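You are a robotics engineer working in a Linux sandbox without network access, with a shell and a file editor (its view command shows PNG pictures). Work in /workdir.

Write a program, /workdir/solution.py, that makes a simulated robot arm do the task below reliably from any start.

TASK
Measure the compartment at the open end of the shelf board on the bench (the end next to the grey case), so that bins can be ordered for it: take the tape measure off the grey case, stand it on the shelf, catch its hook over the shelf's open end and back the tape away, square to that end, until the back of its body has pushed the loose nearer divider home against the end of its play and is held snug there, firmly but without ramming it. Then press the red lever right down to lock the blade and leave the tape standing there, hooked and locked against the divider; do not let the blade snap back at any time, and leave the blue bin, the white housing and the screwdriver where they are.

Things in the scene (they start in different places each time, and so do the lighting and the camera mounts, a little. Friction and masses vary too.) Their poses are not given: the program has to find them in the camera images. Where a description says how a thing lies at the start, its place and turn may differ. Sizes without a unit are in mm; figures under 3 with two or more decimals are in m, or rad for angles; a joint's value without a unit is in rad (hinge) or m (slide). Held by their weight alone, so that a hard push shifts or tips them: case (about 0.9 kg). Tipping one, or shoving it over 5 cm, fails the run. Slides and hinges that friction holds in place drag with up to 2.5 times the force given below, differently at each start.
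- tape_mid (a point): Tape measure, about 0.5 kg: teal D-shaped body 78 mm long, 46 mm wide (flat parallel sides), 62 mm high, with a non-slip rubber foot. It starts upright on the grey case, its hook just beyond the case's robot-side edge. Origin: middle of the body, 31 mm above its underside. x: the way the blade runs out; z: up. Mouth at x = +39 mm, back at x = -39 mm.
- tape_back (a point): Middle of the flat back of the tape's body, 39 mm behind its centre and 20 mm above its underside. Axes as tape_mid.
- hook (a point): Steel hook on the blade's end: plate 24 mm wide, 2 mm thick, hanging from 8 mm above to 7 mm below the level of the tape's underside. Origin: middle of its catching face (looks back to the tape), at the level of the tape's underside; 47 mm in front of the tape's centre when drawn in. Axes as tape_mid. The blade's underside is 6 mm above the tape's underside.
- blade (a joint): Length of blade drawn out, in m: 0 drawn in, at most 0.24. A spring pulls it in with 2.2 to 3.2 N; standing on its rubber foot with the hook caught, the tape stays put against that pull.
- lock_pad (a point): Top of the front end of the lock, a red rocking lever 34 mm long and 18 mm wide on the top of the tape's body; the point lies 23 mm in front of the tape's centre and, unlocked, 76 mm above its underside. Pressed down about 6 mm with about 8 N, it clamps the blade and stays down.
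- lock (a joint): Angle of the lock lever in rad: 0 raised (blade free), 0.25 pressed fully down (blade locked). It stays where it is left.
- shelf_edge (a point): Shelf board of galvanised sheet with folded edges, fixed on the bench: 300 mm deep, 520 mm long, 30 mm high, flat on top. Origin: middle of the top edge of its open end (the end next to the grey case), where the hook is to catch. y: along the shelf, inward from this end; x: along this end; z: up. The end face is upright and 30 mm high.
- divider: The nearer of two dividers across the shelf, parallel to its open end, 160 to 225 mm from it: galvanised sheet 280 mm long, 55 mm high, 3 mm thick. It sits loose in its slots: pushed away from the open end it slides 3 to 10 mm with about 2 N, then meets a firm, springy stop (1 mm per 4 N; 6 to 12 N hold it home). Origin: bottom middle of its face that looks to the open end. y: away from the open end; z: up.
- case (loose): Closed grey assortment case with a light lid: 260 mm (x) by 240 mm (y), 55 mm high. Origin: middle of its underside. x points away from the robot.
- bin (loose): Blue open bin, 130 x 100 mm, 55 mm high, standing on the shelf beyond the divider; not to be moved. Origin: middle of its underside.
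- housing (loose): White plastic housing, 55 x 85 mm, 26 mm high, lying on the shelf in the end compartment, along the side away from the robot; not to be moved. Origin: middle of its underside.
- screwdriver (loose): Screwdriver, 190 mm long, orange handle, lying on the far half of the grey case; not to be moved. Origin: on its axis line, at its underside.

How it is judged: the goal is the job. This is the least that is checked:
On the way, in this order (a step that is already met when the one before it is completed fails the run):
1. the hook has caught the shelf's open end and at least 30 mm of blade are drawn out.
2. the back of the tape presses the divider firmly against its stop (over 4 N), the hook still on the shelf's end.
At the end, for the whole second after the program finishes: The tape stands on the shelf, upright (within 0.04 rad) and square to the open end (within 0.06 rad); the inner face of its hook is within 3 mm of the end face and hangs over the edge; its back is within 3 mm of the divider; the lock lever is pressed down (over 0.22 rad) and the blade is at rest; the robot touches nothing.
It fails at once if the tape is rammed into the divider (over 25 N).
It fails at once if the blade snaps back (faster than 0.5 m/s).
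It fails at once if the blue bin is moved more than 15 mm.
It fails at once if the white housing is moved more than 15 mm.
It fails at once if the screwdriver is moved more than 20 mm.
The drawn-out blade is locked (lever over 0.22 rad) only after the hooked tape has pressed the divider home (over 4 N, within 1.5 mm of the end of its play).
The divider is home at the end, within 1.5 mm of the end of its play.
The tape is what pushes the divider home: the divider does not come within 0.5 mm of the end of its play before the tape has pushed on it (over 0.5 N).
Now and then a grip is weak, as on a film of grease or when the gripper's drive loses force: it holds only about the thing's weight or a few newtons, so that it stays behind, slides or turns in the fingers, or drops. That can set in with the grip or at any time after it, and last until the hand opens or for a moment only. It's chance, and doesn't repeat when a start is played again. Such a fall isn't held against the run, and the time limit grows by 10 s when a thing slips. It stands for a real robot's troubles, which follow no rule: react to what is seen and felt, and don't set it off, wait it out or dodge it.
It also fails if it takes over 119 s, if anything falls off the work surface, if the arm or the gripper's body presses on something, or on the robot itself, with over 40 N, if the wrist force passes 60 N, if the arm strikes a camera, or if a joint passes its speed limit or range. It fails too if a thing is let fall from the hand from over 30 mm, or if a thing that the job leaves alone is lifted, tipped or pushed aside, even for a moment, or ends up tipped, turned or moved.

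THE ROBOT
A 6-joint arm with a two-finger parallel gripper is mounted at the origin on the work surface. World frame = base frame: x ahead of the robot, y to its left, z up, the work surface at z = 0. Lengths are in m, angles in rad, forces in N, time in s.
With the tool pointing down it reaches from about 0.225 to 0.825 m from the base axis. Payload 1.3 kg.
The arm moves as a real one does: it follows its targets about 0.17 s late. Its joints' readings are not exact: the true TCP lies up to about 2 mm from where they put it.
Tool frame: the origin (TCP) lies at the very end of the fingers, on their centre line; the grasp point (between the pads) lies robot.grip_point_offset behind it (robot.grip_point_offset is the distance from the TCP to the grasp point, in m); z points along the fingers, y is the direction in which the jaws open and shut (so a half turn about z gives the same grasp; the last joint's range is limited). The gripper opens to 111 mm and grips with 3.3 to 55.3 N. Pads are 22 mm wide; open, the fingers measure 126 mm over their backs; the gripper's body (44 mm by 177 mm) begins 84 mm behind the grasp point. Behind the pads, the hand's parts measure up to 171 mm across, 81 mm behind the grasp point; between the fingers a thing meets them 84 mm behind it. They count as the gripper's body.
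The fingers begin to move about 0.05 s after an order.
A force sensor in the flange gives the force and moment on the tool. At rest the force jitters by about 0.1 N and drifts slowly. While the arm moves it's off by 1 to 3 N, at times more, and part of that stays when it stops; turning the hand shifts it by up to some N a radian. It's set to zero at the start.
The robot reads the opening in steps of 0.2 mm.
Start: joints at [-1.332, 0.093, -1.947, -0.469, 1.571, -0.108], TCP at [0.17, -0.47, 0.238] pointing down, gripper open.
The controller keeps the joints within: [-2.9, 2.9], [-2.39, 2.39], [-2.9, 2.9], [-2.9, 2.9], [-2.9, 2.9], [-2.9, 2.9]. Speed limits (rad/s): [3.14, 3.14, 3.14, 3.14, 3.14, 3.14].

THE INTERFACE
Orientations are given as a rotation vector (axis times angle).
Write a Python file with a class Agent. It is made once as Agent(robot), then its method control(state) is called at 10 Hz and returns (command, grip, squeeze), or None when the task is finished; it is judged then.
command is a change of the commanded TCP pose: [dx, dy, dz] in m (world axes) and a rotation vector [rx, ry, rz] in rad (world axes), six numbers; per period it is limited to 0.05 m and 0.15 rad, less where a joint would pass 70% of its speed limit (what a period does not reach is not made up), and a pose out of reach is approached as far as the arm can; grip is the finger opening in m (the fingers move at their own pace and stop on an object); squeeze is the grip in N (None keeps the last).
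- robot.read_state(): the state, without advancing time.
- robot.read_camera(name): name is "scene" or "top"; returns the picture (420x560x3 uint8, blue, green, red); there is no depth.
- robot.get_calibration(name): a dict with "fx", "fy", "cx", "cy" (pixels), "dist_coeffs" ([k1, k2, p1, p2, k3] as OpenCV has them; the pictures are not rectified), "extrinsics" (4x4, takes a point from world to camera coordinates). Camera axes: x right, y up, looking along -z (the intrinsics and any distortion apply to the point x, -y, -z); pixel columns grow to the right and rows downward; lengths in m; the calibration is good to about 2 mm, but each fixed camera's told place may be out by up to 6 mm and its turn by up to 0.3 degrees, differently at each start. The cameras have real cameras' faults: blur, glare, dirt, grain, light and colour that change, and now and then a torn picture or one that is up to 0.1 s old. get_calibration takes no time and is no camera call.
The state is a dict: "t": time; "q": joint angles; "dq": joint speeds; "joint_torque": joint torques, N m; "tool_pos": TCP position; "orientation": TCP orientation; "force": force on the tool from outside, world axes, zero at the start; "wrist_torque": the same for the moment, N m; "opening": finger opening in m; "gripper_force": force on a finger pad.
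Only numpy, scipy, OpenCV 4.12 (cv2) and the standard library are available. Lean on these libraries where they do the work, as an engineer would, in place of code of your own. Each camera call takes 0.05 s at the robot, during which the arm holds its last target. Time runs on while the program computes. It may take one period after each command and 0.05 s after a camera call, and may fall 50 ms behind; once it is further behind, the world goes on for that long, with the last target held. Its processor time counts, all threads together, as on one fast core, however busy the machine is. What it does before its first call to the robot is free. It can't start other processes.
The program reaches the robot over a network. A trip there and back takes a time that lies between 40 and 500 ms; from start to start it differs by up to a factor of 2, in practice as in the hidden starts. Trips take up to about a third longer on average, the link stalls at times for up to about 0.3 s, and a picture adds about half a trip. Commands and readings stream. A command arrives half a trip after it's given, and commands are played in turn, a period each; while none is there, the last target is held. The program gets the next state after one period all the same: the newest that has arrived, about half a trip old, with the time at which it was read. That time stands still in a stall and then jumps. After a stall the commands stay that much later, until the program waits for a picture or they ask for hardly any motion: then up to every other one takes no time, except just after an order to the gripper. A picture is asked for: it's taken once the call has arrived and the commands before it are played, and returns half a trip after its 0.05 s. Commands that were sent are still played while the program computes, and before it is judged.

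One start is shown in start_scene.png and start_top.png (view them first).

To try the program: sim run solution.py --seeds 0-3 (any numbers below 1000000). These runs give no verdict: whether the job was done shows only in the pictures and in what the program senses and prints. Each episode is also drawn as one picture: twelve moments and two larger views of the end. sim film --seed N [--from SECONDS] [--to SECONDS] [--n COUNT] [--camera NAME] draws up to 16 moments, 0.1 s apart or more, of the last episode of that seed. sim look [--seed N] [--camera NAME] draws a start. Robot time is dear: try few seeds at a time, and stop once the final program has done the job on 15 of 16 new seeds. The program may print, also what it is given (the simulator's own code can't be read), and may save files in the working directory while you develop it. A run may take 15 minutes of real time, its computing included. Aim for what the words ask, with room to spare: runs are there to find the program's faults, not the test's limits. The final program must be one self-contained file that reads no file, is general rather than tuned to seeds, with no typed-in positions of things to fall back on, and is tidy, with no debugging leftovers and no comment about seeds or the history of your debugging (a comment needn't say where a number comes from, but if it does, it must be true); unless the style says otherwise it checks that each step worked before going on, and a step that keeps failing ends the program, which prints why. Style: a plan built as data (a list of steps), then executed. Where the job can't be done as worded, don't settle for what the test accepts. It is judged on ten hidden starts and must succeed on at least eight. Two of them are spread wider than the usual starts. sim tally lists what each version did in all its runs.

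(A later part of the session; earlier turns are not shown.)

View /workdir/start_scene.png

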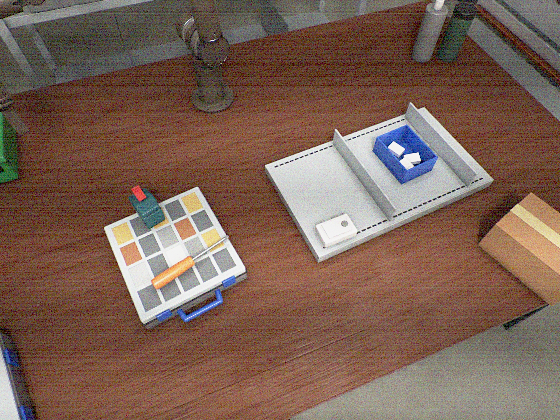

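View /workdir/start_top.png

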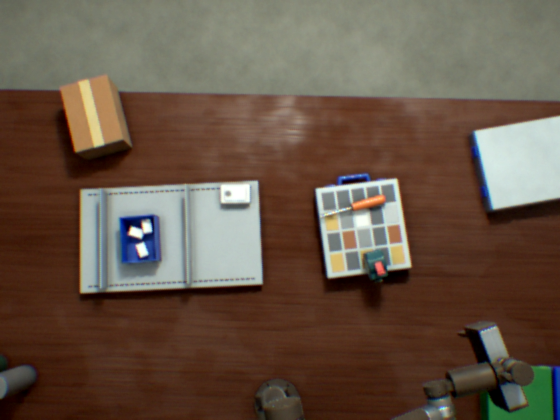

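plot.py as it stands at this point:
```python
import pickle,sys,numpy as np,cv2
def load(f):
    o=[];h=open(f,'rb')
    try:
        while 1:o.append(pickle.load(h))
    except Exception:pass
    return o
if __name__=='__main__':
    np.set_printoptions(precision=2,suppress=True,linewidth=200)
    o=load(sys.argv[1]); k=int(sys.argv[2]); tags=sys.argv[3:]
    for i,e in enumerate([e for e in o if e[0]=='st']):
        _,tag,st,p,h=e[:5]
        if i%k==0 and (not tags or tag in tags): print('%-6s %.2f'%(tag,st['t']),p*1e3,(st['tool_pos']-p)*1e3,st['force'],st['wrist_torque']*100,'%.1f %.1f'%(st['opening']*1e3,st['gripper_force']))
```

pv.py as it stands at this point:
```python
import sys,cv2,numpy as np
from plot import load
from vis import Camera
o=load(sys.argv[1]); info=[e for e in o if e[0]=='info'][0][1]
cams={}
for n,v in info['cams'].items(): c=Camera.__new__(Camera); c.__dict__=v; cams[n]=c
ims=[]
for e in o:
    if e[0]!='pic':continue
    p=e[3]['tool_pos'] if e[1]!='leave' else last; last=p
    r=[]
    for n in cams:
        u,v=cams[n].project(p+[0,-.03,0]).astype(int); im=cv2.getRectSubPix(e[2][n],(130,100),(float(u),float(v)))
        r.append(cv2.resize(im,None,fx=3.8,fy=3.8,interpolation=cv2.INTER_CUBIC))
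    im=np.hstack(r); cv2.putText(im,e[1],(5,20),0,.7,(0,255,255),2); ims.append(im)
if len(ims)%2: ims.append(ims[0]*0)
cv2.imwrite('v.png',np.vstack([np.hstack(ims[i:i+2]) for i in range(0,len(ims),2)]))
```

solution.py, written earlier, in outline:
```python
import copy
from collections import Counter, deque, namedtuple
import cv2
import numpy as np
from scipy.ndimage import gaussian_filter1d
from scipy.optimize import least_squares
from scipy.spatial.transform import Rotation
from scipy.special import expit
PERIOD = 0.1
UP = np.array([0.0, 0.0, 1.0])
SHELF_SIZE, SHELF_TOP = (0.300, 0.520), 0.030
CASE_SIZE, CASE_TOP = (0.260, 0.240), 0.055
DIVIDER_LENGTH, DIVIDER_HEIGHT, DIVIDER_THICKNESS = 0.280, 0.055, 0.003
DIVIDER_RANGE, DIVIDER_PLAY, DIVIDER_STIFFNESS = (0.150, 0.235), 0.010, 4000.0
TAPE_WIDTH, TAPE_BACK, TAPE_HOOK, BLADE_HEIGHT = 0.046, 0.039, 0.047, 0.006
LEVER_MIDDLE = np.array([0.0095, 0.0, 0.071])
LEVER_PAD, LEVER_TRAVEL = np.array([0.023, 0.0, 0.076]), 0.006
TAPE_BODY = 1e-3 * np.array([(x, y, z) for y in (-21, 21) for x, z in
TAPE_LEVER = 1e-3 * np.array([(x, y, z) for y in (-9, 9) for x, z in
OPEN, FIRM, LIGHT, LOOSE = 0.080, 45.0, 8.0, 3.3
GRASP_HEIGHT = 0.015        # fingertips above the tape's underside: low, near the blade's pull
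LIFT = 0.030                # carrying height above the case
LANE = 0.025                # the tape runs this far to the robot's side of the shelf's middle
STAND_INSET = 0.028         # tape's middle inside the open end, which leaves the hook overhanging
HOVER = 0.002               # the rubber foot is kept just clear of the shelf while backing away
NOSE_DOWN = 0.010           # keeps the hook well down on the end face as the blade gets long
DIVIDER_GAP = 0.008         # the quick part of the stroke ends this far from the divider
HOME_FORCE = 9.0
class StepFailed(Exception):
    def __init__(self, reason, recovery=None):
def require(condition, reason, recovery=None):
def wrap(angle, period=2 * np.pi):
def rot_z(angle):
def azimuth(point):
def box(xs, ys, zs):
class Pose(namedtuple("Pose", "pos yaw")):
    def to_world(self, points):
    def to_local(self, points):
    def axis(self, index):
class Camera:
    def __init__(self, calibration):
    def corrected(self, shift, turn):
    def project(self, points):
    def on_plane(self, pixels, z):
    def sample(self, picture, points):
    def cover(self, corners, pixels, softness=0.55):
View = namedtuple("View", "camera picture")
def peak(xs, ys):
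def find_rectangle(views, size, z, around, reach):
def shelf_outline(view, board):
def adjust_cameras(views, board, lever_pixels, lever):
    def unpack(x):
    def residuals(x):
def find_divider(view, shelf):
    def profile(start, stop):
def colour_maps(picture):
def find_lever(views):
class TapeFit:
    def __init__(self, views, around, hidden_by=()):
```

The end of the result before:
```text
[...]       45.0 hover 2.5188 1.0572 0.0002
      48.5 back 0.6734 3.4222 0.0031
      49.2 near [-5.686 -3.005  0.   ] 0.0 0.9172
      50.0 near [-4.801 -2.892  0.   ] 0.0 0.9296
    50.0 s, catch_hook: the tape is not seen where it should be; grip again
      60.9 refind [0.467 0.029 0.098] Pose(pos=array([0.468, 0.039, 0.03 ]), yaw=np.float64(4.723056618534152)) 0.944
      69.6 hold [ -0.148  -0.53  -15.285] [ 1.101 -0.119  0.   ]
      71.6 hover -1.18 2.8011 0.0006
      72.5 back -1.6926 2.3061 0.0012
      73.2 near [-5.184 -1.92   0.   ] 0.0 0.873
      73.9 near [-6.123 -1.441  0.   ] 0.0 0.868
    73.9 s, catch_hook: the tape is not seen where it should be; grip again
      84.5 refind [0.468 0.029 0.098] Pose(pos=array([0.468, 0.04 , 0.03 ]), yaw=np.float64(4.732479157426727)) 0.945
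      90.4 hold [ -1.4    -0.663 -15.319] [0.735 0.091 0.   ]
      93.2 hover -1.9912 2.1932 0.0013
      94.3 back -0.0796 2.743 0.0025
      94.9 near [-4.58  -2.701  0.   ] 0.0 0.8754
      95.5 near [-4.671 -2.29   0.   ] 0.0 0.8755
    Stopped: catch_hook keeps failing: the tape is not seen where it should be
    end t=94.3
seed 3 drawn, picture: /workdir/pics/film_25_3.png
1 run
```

```bash
cd /workdir; python3 -c "import matplotlib" ; python3 plot.py log/a_3645.pkl 1 stand hover | head -150
cat > pv.py <<'E'
import sys,cv2,numpy as np
from plot import load
from solution import *
def held(f):
    o=load(f); info=[e for e in o if e[0]=='info'][0][1]
    cams={}
    for n,v in info['cams'].items(): c=Camera.__new__(Camera); c.__dict__=v; cams[n]=c
    return cams,info,[e for e in o if e[0]=='pic']
if __name__=='__main__':
  ims=[]
  for f in sys.argv[1:]:
    cams,info,pics=held(f); last=None
    for _,tag,n,im,st,yaw in pics:
        if n!='scene' or tag=='survey' or tag==last: continue
        last=tag; c=cams[n]; p=st['tool_pos']
        if tag in('inspect','find_tape'): p=lastp if tag=='inspect' else find_lever([View(c,im.astype('f4')),View(cams['top'],[e for e in pics if e[2]=='top' and e[4]['t']>st['t']][0][3].astype('f4'))])[1]
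        lastp=p=np.r_[p[:2],min(p[2],.06) if tag!='lift' else p[2]]
        u,v=c.project(p+[0,-.05,0]).astype(int); z=cv2.resize(cv2.getRectSubPix(im,(125,90),(float(u),float(v))),None,fx=4,fy=4,interpolation=cv2.INTER_CUBIC)
        cv2.putText(z,'%s %.0f'%(tag,st['t']),(5,20),0,.7,(0,255,255),2); ims.append(z)
  while len(ims)%4: ims.append(ims[0]*0)
  cv2.imwrite('v.png',np.vstack([np.hstack(ims[i:i+4]) for i in range(0,len(ims),4)]))
E
python3 pv.py log/a_3645.pkl
```

View /workdir/v.png

```text
stand  17.76 [470.19 -26.89  98.85] [0.07 0.34 1.96] [-1.73 -1.69 -6.  ] [-2.36  4.25  1.69] 45.7 44.9
stand  17.83 [470.19 -26.89  95.51] [0.25 0.38 5.14] [-1.89 -1.76 -5.78] [-2.25 -0.05  1.15] 45.7 44.9
stand  17.93 [470.19 -26.89  90.31] [0.08 0.64 9.88] [-1.83 -1.75 -6.  ] [-0.24  3.08  1.39] 45.7 44.9
stand  18.07 [470.19 -26.89  83.76] [ 0.16  0.77 16.31] [-2.19 -2.52 -5.51] [-3.05  3.76  1.92] 45.7 44.9
stand  18.18 [470.19 -26.89  76.5 ] [ 0.17  0.86 23.53] [-1.85 -1.95 -5.74] [-2.67  3.03  1.37] 45.7 44.9
stand  18.26 [470.19 -26.89  69.24] [ 0.17  0.91 30.78] [-1.93 -2.23 -5.64] [-2.78  2.19  1.02] 45.7 44.9
stand  18.36 [470.19 -26.89  62.69] [ 0.2   0.94 37.22] [-1.57 -1.86 -5.34] [-2.87  1.47  1.41] 45.7 44.9
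stand  18.43 [470.19 -26.89  57.49] [ 0.06  0.98 41.74] [-1.83 -2.71 -5.4 ] [-4.32  2.47  1.5 ] 45.7 44.9
stand  18.53 [470.19 -26.89  54.15] [ 0.69  0.88 43.24] [-2.13 -2.12 -6.22] [-2.16  8.05  1.02] 45.7 44.8
stand  18.63 [470.19 -26.89  53.  ] [ 3.48  0.17 42.49] [-1.91 -1.87 -5.49] [-3.02 -0.38  1.72] 45.7 44.9
stand  18.73 [470.19 -26.89  52.65] [ 3.24 -0.35 37.15] [-1.72 -2.05 -5.42] [-3.05  1.31  1.35] 45.7 44.9
stand  18.87 [470.19 -26.89  51.68] [ 1.24 -0.61 27.93] [-3.2  -2.03 -5.36] [-1.94  6.57  1.51] 45.7 44.9
stand  18.98 [470.19 -26.89  50.28] [ 0.89 -0.69 21.22] [-3.09 -1.85 -5.56] [-2.85  4.13  2.39] 45.7 44.9
stand  19.07 [470.19 -26.89  48.72] [ 0.31 -0.41 16.79] [-1.97 -1.73 -6.06] [-1.96  5.96  0.72] 45.7 44.9
stand  19.16 [470.19 -26.89  47.32] [ 0.45 -0.3  13.94] [-2.05 -2.36 -6.77] [-3.88  1.58  1.71] 45.7 44.9
stand  19.27 [470.19 -26.89  46.35] [ 0.17 -0.11 10.03] [-1.04 -2.16 -6.94] [ -6.63 -20.53   3.3 ] 45.9 7.8
stand  19.38 [470.19 -26.89  46.  ] [ 0.17 -0.11  8.18] [-2.54 -2.28 -5.52] [-2.71  3.12  2.3 ] 45.9 8.0
stand  19.41 [470.19 -26.89  45.85] [ 0.22 -0.11  7.95] [-2.37 -2.4  -5.51] [-3.23  3.02  1.28] 45.9 8.0
stand  19.51 [470.19 -26.89  45.42] [ 0.38 -0.06  7.58] [-2.05 -2.7  -6.02] [-2.15  3.08  1.16] 45.9 8.0
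stand  19.57 [470.19 -26.89  44.75] [ 0.37 -0.07  7.69] [-2.22 -2.1  -5.82] [-2.83  2.99  1.2 ] 45.9 8.0
stand  19.67 [470.19 -26.89  43.93] [ 0.29 -0.04  7.24] [-2.04 -2.05 -5.63] [-1.92  2.69  1.45] 45.9 8.0
stand  19.88 [470.19 -26.89  43.07] [0.15 0.03 5.06] [-1.15 -1.46 -5.19] [-1.75  2.07  2.13] 45.9 8.0
stand  19.99 [470.19 -26.89  42.25] [0.2  0.13 4.68] [-1.99 -1.13 -4.83] [0.25 6.11 0.59] 45.9 3.3
stand  20.07 [470.19 -26.89  41.58] [ 0.36 -0.05  5.13] [-5.55 -0.89 -0.49] [ 6.3  62.63  1.96] 45.9 3.3
stand  20.17 [470.19 -26.89  41.15] [ 0.37 -0.05  5.57] [-6.17 -1.25  1.04] [ 7.2  82.94  1.88] 45.9 3.3
stand  20.29 [470.19 -26.89  41.  ] [ 0.41 -0.08  5.71] [-9.46 -0.96  4.81] [ 15.91 143.64   2.15] 45.9 3.3
stand  20.39 [470.19 -26.89  41.  ] [ 0.41 -0.3   5.18] [-9.34 -1.51  4.67] [  8.14 140.19   2.54] 45.9 3.3
stand  20.49 [470.19 -26.89  41.  ] [ 0.41 -0.48  4.48] [-8.56 -1.62  4.51] [  2.79 139.75   2.34] 45.9 3.3
stand  20.58 [470.19 -26.89  41.  ] [ 0.41 -0.59  3.75] [-8.28 -1.68  4.8 ] [  0.76 139.93   2.4 ] 45.9 3.3
stand  20.68 [470.19 -26.89  41.  ] [ 0.42 -0.68  3.01] [-8.6  -1.99  4.83] [  1.21 139.35   2.64] 45.9 3.3
stand  20.79 [470.19 -26.89  41.  ] [ 0.41 -0.77  2.32] [-8.72 -2.2   4.45] [ -0.91 140.4    1.77] 45.9 3.3
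stand  20.89 [470.19 -26.89  41.  ] [ 0.41 -0.84  1.8 ] [-8.42 -2.06  4.76] [  0.79 138.61   2.24] 45.9 3.3
stand  20.99 [470.19 -26.89  41.  ] [ 0.41 -0.88  1.5 ] [-8.57 -1.75  4.72] [  0.51 138.25   2.9 ] 45.9 3.3
stand  21.03 [470.19 -26.89  41.  ] [ 0.42 -0.88  1.44] [-8.11 -1.6   4.99] [  0.43 138.23   2.19] 45.9 3.3
stand  21.12 [470.19 -26.89  41.  ] [ 0.42 -0.9   1.36] [-8.38 -1.72  4.72] [ -0.13 139.17   2.04] 45.9 3.3
stand  21.26 [470.19 -26.89  41.  ] [ 0.42 -0.9   1.35] [-8.7  -1.69  5.05] [  0.98 141.65   2.23] 45.9 3.3
stand  21.36 [470.19 -26.89  41.  ] [ 0.42 -0.9   1.35] [-8.62 -1.62  5.14] [  1.24 142.35   2.15] 45.9 3.3
stand  21.44 [470.19 -26.89  41.  ] [ 0.41 -0.9   1.35] [-8.64 -1.95  5.19] [  1.28 142.58   1.9 ] 45.9 3.3
stand  21.54 [470.19 -26.89  41.  ] [ 0.42 -0.9   1.35] [-8.91 -1.9   4.83] [  0.68 142.2    2.4 ] 45.9 3.3
stand  21.64 [470.19 -26.89  41.  ] [ 0.43 -0.9   1.36] [-8.3  -1.92  4.68] [ -0.35 135.74   1.87] 45.7 45.0
stand  21.73 [470.19 -26.89  41.  ] [ 0.43 -0.9   1.35] [-8.13 -1.85  5.01] [  0.86 141.23   1.64] 45.7 45.0
stand  21.83 [470.19 -26.89  41.  ] [ 0.43 -0.89  1.36] [-8.5  -1.92  5.45] [  0.39 139.96   2.2 ] 45.7 45.0
hover  21.93 [470.19 -26.89  41.06] [ 0.43 -0.9   1.3 ] [-8.31 -1.91  5.68] [  0.91 140.43   2.2 ] 45.7 45.0
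hover  22.68 [470.19 -26.89  41.22] [ 0.43 -0.9   1.13] [-8.45 -1.69  5.23] [  0.51 140.09   2.23] 45.7 45.0
hover  22.78 [470.19 -26.89  41.49] [ 0.43 -0.9   0.86] [-8.1  -1.92  5.24] [  1.15 140.11   2.08] 45.7 45.0
hover  22.88 [470.19 -26.89  41.84] [ 0.43 -0.89  0.52] [-8.49 -1.76  5.17] [  0.88 140.27   2.28] 45.7 45.0
hover  22.98 [470.19 -26.89  42.24] [ 0.43 -0.9   0.11] [-7.85 -1.35  5.1 ] [  1.08 140.06   2.32] 45.7 45.0
hover  23.15 [470.19 -26.89  42.68] [ 0.43 -0.89 -0.32] [-8.21 -1.68  4.89] [  0.99 140.66   1.8 ] 45.7 45.0
hover  23.23 [470.19 -26.89  43.11] [ 0.43 -0.89 -0.76] [-8.05 -1.42  5.12] [  1.07 139.37   2.03] 45.7 45.0
hover  23.32 [470.19 -26.89  43.52] [ 0.43 -0.89 -1.16] [-8.06 -1.7   5.33] [  1.37 140.08   2.16] 45.7 45.0
hover  23.42 [470.19 -26.89  43.86] [ 0.43 -0.9  -1.51] [-8.26 -1.76  5.11] [  1.06 140.26   1.17] 45.7 45.0
hover  23.56 [470.19 -26.89  44.13] [ 0.43 -0.9  -1.78] [-8.32 -1.26  5.32] [  0.19 140.03   0.55] 45.7 45.0
hover  23.64 [470.19 -26.89  44.3 ] [ 0.43 -0.89 -1.94] [-8.19 -1.14  5.13] [ -0.16 143.56   0.7 ] 45.7 45.0
hover  23.69 [470.19 -26.89  44.36] [ 0.43 -0.89 -2.01] [-8.61 -1.42  5.5 ] [  0.41 147.71   0.84] 45.7 45.0
hover  23.79 [470.19 -26.89  44.36] [ 0.43 -0.89 -2.  ] [-8.75 -1.    5.62] [ -0.8  147.1    0.89] 45.7 45.0
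hover  23.90 [470.19 -26.89  44.36] [ 0.43 -0.88 -2.01] [-7.78 -1.09  6.39] [ -5.86 131.91   0.85] 45.7 45.0
hover  24.01 [470.19 -26.89  44.36] [ 0.43 -0.87 -2.01] [-7.34 -0.94  6.86] [-10.6  115.38   0.55] 45.7 45.0
hover  24.11 [470.19 -26.89  44.36] [ 0.43 -0.88 -2.01] [-6.92 -1.16  6.95] [-14.4  102.55   1.63] 45.7 45.0
hover  24.23 [470.19 -26.89  44.36] [ 0.44 -0.87 -2.  ] [-7.19 -1.16  7.03] [-17.38  91.3    1.41] 45.7 45.0
hover  24.33 [470.19 -26.89  44.36] [ 0.45 -0.89 -1.96] [-4.81 -1.08  4.82] [-23.61  48.14   1.33] 45.7 45.0
hover  24.43 [470.19 -26.89  44.36] [ 0.41 -0.91 -1.91] [-2.62 -2.02  2.83] [-33.6   -3.8    2.14] 45.7 45.0
hover  43.28 [469.84 -25.75  45.09] [ 0.59 -1.14  0.26] [ 1.31 -0.54 -0.01] [ -2.37 -11.7   -0.38] 45.7 45.0
hover  43.48 [469.84 -25.75  45.34] [ 0.58 -1.14  0.01] [ 1.34 -0.59 -0.51] [ -3.22 -19.9   -0.22] 45.7 45.0
hover  43.57 [469.84 -25.75  45.71] [ 0.58 -1.14 -0.36] [ 1.64 -0.58 -0.64] [ -3.33 -21.23  -0.21] 45.7 45.0
hover  43.67 [469.84 -25.75  46.15] [ 0.58 -1.14 -0.8 ] [ 1.36 -0.94 -0.65] [ -2.91 -22.19  -0.27] 45.7 45.0
hover  43.70 [469.84 -25.75  46.58] [ 0.58 -1.14 -1.25] [ 1.43 -0.69 -0.78] [ -3.94 -22.17  -0.45] 45.7 45.0
hover  43.79 [469.84 -25.75  46.96] [ 0.58 -1.14 -1.61] [ 1.34 -0.65 -0.37] [ -3.82 -21.9   -0.69] 45.7 45.0
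hover  43.98 [469.84 -25.75  47.2 ] [ 0.58 -1.14 -1.86] [ 1.3  -0.84 -0.58] [ -3.82 -21.54  -0.02] 45.7 45.0
hover  44.02 [469.84 -25.75  47.29] [ 0.58 -1.13 -1.94] [ 1.54 -0.62 -0.71] [ -4.18 -21.92  -1.02] 45.7 45.0
hover  44.07 [469.84 -25.75  47.29] [ 0.58 -1.14 -1.95] [ 1.22 -0.91 -0.9 ] [ -3.79 -21.53  -0.69] 45.7 45.0
hover  44.17 [469.84 -25.75  47.29] [ 0.58 -1.13 -1.95] [ 2.4  -0.62 -0.89] [ -8.67 -40.36  -2.14] 45.7 45.0
hover  44.35 [469.84 -25.75  47.29] [ 0.47 -1.08 -1.99] [ 3.37 -0.17  0.97] [-18.13 -58.88   0.04] 45.7 45.0
hover  44.41 [469.84 -25.75  47.29] [ 0.37 -1.02 -2.  ] [ 2.47 -0.67  2.4 ] [-18.99 -50.73   0.  ] 45.7 45.0
hover  44.51 [469.84 -25.75  47.29] [ 0.1  -0.94 -1.99] [ 2.98 -0.66  3.5 ] [-19.68 -53.36   4.03] 45.7 45.0
hover  44.63 [469.84 -25.75  47.29] [-0.45 -0.95 -1.9 ] [ 4.98 -0.78 -0.73] [-26.81 -93.97  11.55] 45.7 45.0
hover  44.77 [469.84 -25.75  47.29] [-1.16 -0.89 -1.84] [ 3.98 -1.   -1.57] [-22.12 -76.8    8.88] 45.7 45.0
hover  44.84 [469.84 -25.75  47.29] [-1.42 -0.86 -1.81] [ 3.21 -0.92 -2.63] [-19.53 -67.39   7.53] 45.7 45.0
hover  44.94 [469.84 -25.75  47.29] [-1.66 -0.83 -1.79] [ 2.21 -1.07 -3.29] [-17.59 -54.14   5.61] 45.7 45.0
hover  69.58 [467.52  39.38  45.08] [ 0.53 -0.13  0.2 ] [-0.32 -1.87 -2.17] [ -3.25 -32.84   6.33] 45.7 45.0
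hover  69.69 [467.52  39.38  45.32] [ 0.54 -0.13 -0.03] [-0.36 -2.01 -1.78] [ -3.34 -25.86   5.32] 45.7 45.0
hover  69.83 [467.52  39.38  45.67] [ 0.55 -0.13 -0.39] [-0.53 -1.9  -1.73] [ -3.11 -25.49   6.11] 45.7 45.0
hover  69.92 [467.52  39.38  46.09] [ 0.54 -0.13 -0.81] [-0.74 -1.98 -1.21] [ -3.79 -24.78   6.28] 45.7 45.0
hover  70.03 [467.52  39.38  46.51] [ 0.55 -0.13 -1.23] [-0.15 -2.05 -1.8 ] [ -3.21 -24.08   6.41] 45.7 45.0
hover  70.12 [467.52  39.38  46.87] [ 0.54 -0.13 -1.58] [-0.34 -2.01 -1.45] [ -2.53 -24.46   6.14] 45.7 45.0
hover  70.19 [467.52  39.38  47.1 ] [ 0.54 -0.13 -1.82] [-0.67 -1.65 -1.74] [ -2.76 -24.42   5.4 ] 45.7 45.0
hover  70.32 [467.52  39.38  47.19] [ 0.54 -0.13 -1.91] [-0.12 -1.85 -1.22] [ -2.87 -24.5    5.97] 45.7 45.0
hover  70.42 [467.52  39.38  47.19] [ 0.55 -0.13 -1.91] [-0.74 -2.23 -1.6 ] [ -5.93 -23.9    6.34] 45.7 45.0
hover  70.52 [467.52  39.38  47.19] [ 0.54 -0.12 -1.91] [-0.44 -2.59 -1.3 ] [-12.97 -21.96   6.45] 45.7 45.0
hover  70.64 [467.52  39.38  47.19] [ 0.53 -0.11 -1.91] [ 0.95 -1.84 -0.99] [-25.08 -51.44   7.03] 45.7 45.0
hover  70.74 [467.52  39.38  47.19] [ 0.51 -0.08 -1.93] [ 1.54 -2.88 -0.74] [-37.56 -73.68   6.52] 45.7 45.0
hover  70.78 [467.52  39.38  47.19] [ 0.47 -0.08 -1.94] [ 1.8  -2.92  0.14] [-44.35 -79.17   7.51] 45.7 45.0
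hover  70.88 [467.52  39.38  47.19] [ 0.04 -0.14 -1.91] [ 2.76 -3.51 -1.69] [-54.47 -94.12  19.96] 45.7 45.0
hover  71.05 [467.52  39.38  47.19] [-0.79 -0.32 -1.78] [ 1.74 -4.35 -3.28] [-57.03 -77.71  18.66] 45.7 45.0
hover  71.10 [467.52  39.38  47.19] [-0.97 -0.35 -1.76] [ 1.6  -4.54 -3.59] [-57.57 -70.51  16.79] 45.7 45.0
hover  71.19 [467.52  39.38  47.19] [-1.22 -0.37 -1.71] [ 1.12 -4.45 -4.43] [-57.78 -57.24  15.86] 45.7 45.0
hover  71.33 [467.52  39.38  47.19] [-1.5  -0.33 -1.64] [-0.11 -4.74 -5.4 ] [-59.24 -40.22  12.35] 45.7 45.0
hover  71.44 [467.52  39.38  47.19] [-1.66 -0.14 -1.59] [-0.98 -4.42 -5.74] [-55.82 -29.73  12.68] 45.7 45.0
hover  71.54 [467.52  39.38  47.19] [-1.66  0.07 -1.45] [-0.99 -4.59 -6.  ] [-51.87 -28.    11.74] 45.7 45.0
hover  90.44 [468.11  39.81  45.08] [ 0.7  -1.38  0.24] [-1.74 -1.31 -0.1 ] [ -1.76 -11.86   1.89] 45.7 45.0
hover  90.58 [468.11  39.81  45.32] [ 0.7  -1.38 -0.  ] [-1.28 -1.86  0.04] [-1.62 -8.02  1.58] 45.7 45.0
hover  90.69 [468.11  39.81  45.68] [ 0.7  -1.38 -0.36] [-1.6  -1.96  0.2 ] [-2.1  -3.08  1.53] 45.7 45.0
hover  90.79 [468.11  39.81  46.1 ] [ 0.7  -1.39 -0.79] [-1.56 -1.93  0.17] [-1.47 -5.16  1.06] 45.7 45.0
hover  90.92 [468.11  39.81  46.52] [ 0.7  -1.39 -1.21] [-1.63 -1.57  0.05] [-2.09 -3.65  1.26] 45.7 45.0
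hover  90.99 [468.11  39.81  46.88] [ 0.71 -1.38 -1.56] [-1.95 -1.96  0.07] [-1.93 -3.78  1.23] 45.7 45.0
hover  91.06 [468.11  39.81  47.12] [ 0.71 -1.39 -1.8 ] [-1.72 -1.8   0.02] [-1.83 -3.67  1.29] 45.7 45.0
hover  91.16 [468.11  39.81  47.2 ] [ 0.71 -1.38 -1.88] [-1.64 -1.61 -0.06] [-1.93 -3.69  1.66] 45.7 45.0
hover  91.28 [468.11  39.81  47.2 ] [ 0.71 -1.38 -1.88] [-1.68 -1.89 -0.25] [-2.42 -4.15  2.36] 45.7 45.0
hover  91.42 [468.11  39.81  47.2 ] [ 0.7  -1.38 -1.89] [-0.88 -2.17 -0.22] [ -3.13 -23.73   2.47] 45.7 45.0
hover  91.47 [468.11  39.81  47.2 ] [ 0.7  -1.38 -1.9 ] [ 0.01 -2.04  0.08] [ -3.77 -40.41   2.74] 45.7 45.0
hover  91.47 [468.11  39.81  47.2 ] [ 0.7  -1.38 -1.9 ] [ 0.01 -2.04  0.08] [ -3.77 -40.41   2.74] 45.7 45.0
hover  91.65 [468.11  39.81  47.2 ] [ 0.62 -1.39 -1.92] [ 1.71 -2.36  1.07] [-18.74 -72.66   2.06] 45.7 45.0
hover  91.72 [468.11  39.81  47.2 ] [ 0.21 -1.62 -1.91] [ 2.43 -2.83 -1.29] [-29.45 -88.65  15.76] 45.7 45.0
hover  91.89 [468.11  39.81  47.2 ] [-0.47 -2.57 -1.71] [ 0.8  -1.6  -3.21] [-14.54 -64.55  16.49] 45.7 45.0
hover  91.99 [468.11  39.81  47.2 ] [-0.79 -3.09 -1.69] [-0.02 -1.74 -3.93] [-18.58 -54.35  15.4 ] 45.7 45.0
hover  92.09 [468.11  39.81  47.2 ] [-1.01 -3.53 -1.69] [-0.17 -2.87 -4.79] [-29.32 -48.69  15.31] 45.7 45.0
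hover  92.22 [468.11  39.81  47.2 ] [-1.3  -3.98 -1.71] [-0.77 -3.62 -6.  ] [-42.12 -37.51  14.32] 45.7 45.0
hover  92.31 [468.11  39.81  47.2 ] [-1.43 -4.1  -1.69] [-0.55 -3.84 -6.14] [-49.53 -32.32  12.94] 45.7 45.0
hover  92.41 [468.11  39.81  47.2 ] [-1.5  -3.6  -1.59] [-0.67 -3.88 -6.35] [-52.31 -28.4   10.45] 45.7 45.0
hover  92.48 [468.11  39.81  47.2 ] [-1.56 -2.72 -1.47] [-0.72 -3.56 -6.51] [-49.53 -20.67   7.93] 45.7 45.0
hover  92.58 [468.11  39.81  47.2 ] [-1.65 -1.98 -1.39] [-0.87 -4.53 -7.29] [-50.84 -16.49   5.87] 45.7 45.0
hover  92.69 [468.11  39.81  47.2 ] [-1.63 -1.33 -1.28] [-1.64 -4.23 -7.08] [-49.11  -4.34   1.73] 45.7 45.0
hover  92.73 [468.11  39.81  47.2 ] [-1.63 -1.18 -1.26] [-1.8  -4.59 -7.43] [-49.24  -1.51   0.95] 45.7 45.0
hover  92.73 [468.11  39.81  47.2 ] [-1.63 -1.18 -1.26] [-1.8  -4.59 -7.43] [-49.24  -1.51   0.95] 45.7 45.0
hover  93.02 [468.11  39.81  47.2 ] [-1.31 -0.56 -1.  ] [-2.25 -4.78 -8.33] [-43.08   0.64   1.02] 45.7 45.0
hover  93.12 [468.11  39.81  47.2 ] [-1.08 -0.58 -0.76] [-2.1  -4.95 -7.45] [-43.1   -0.12   1.36] 45.7 45.0
Traceback (most recent call last):
  File "<string>", line 1, in <module>
    import matplotlib
ModuleNotFoundError: No module named 'matplotlib'
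```

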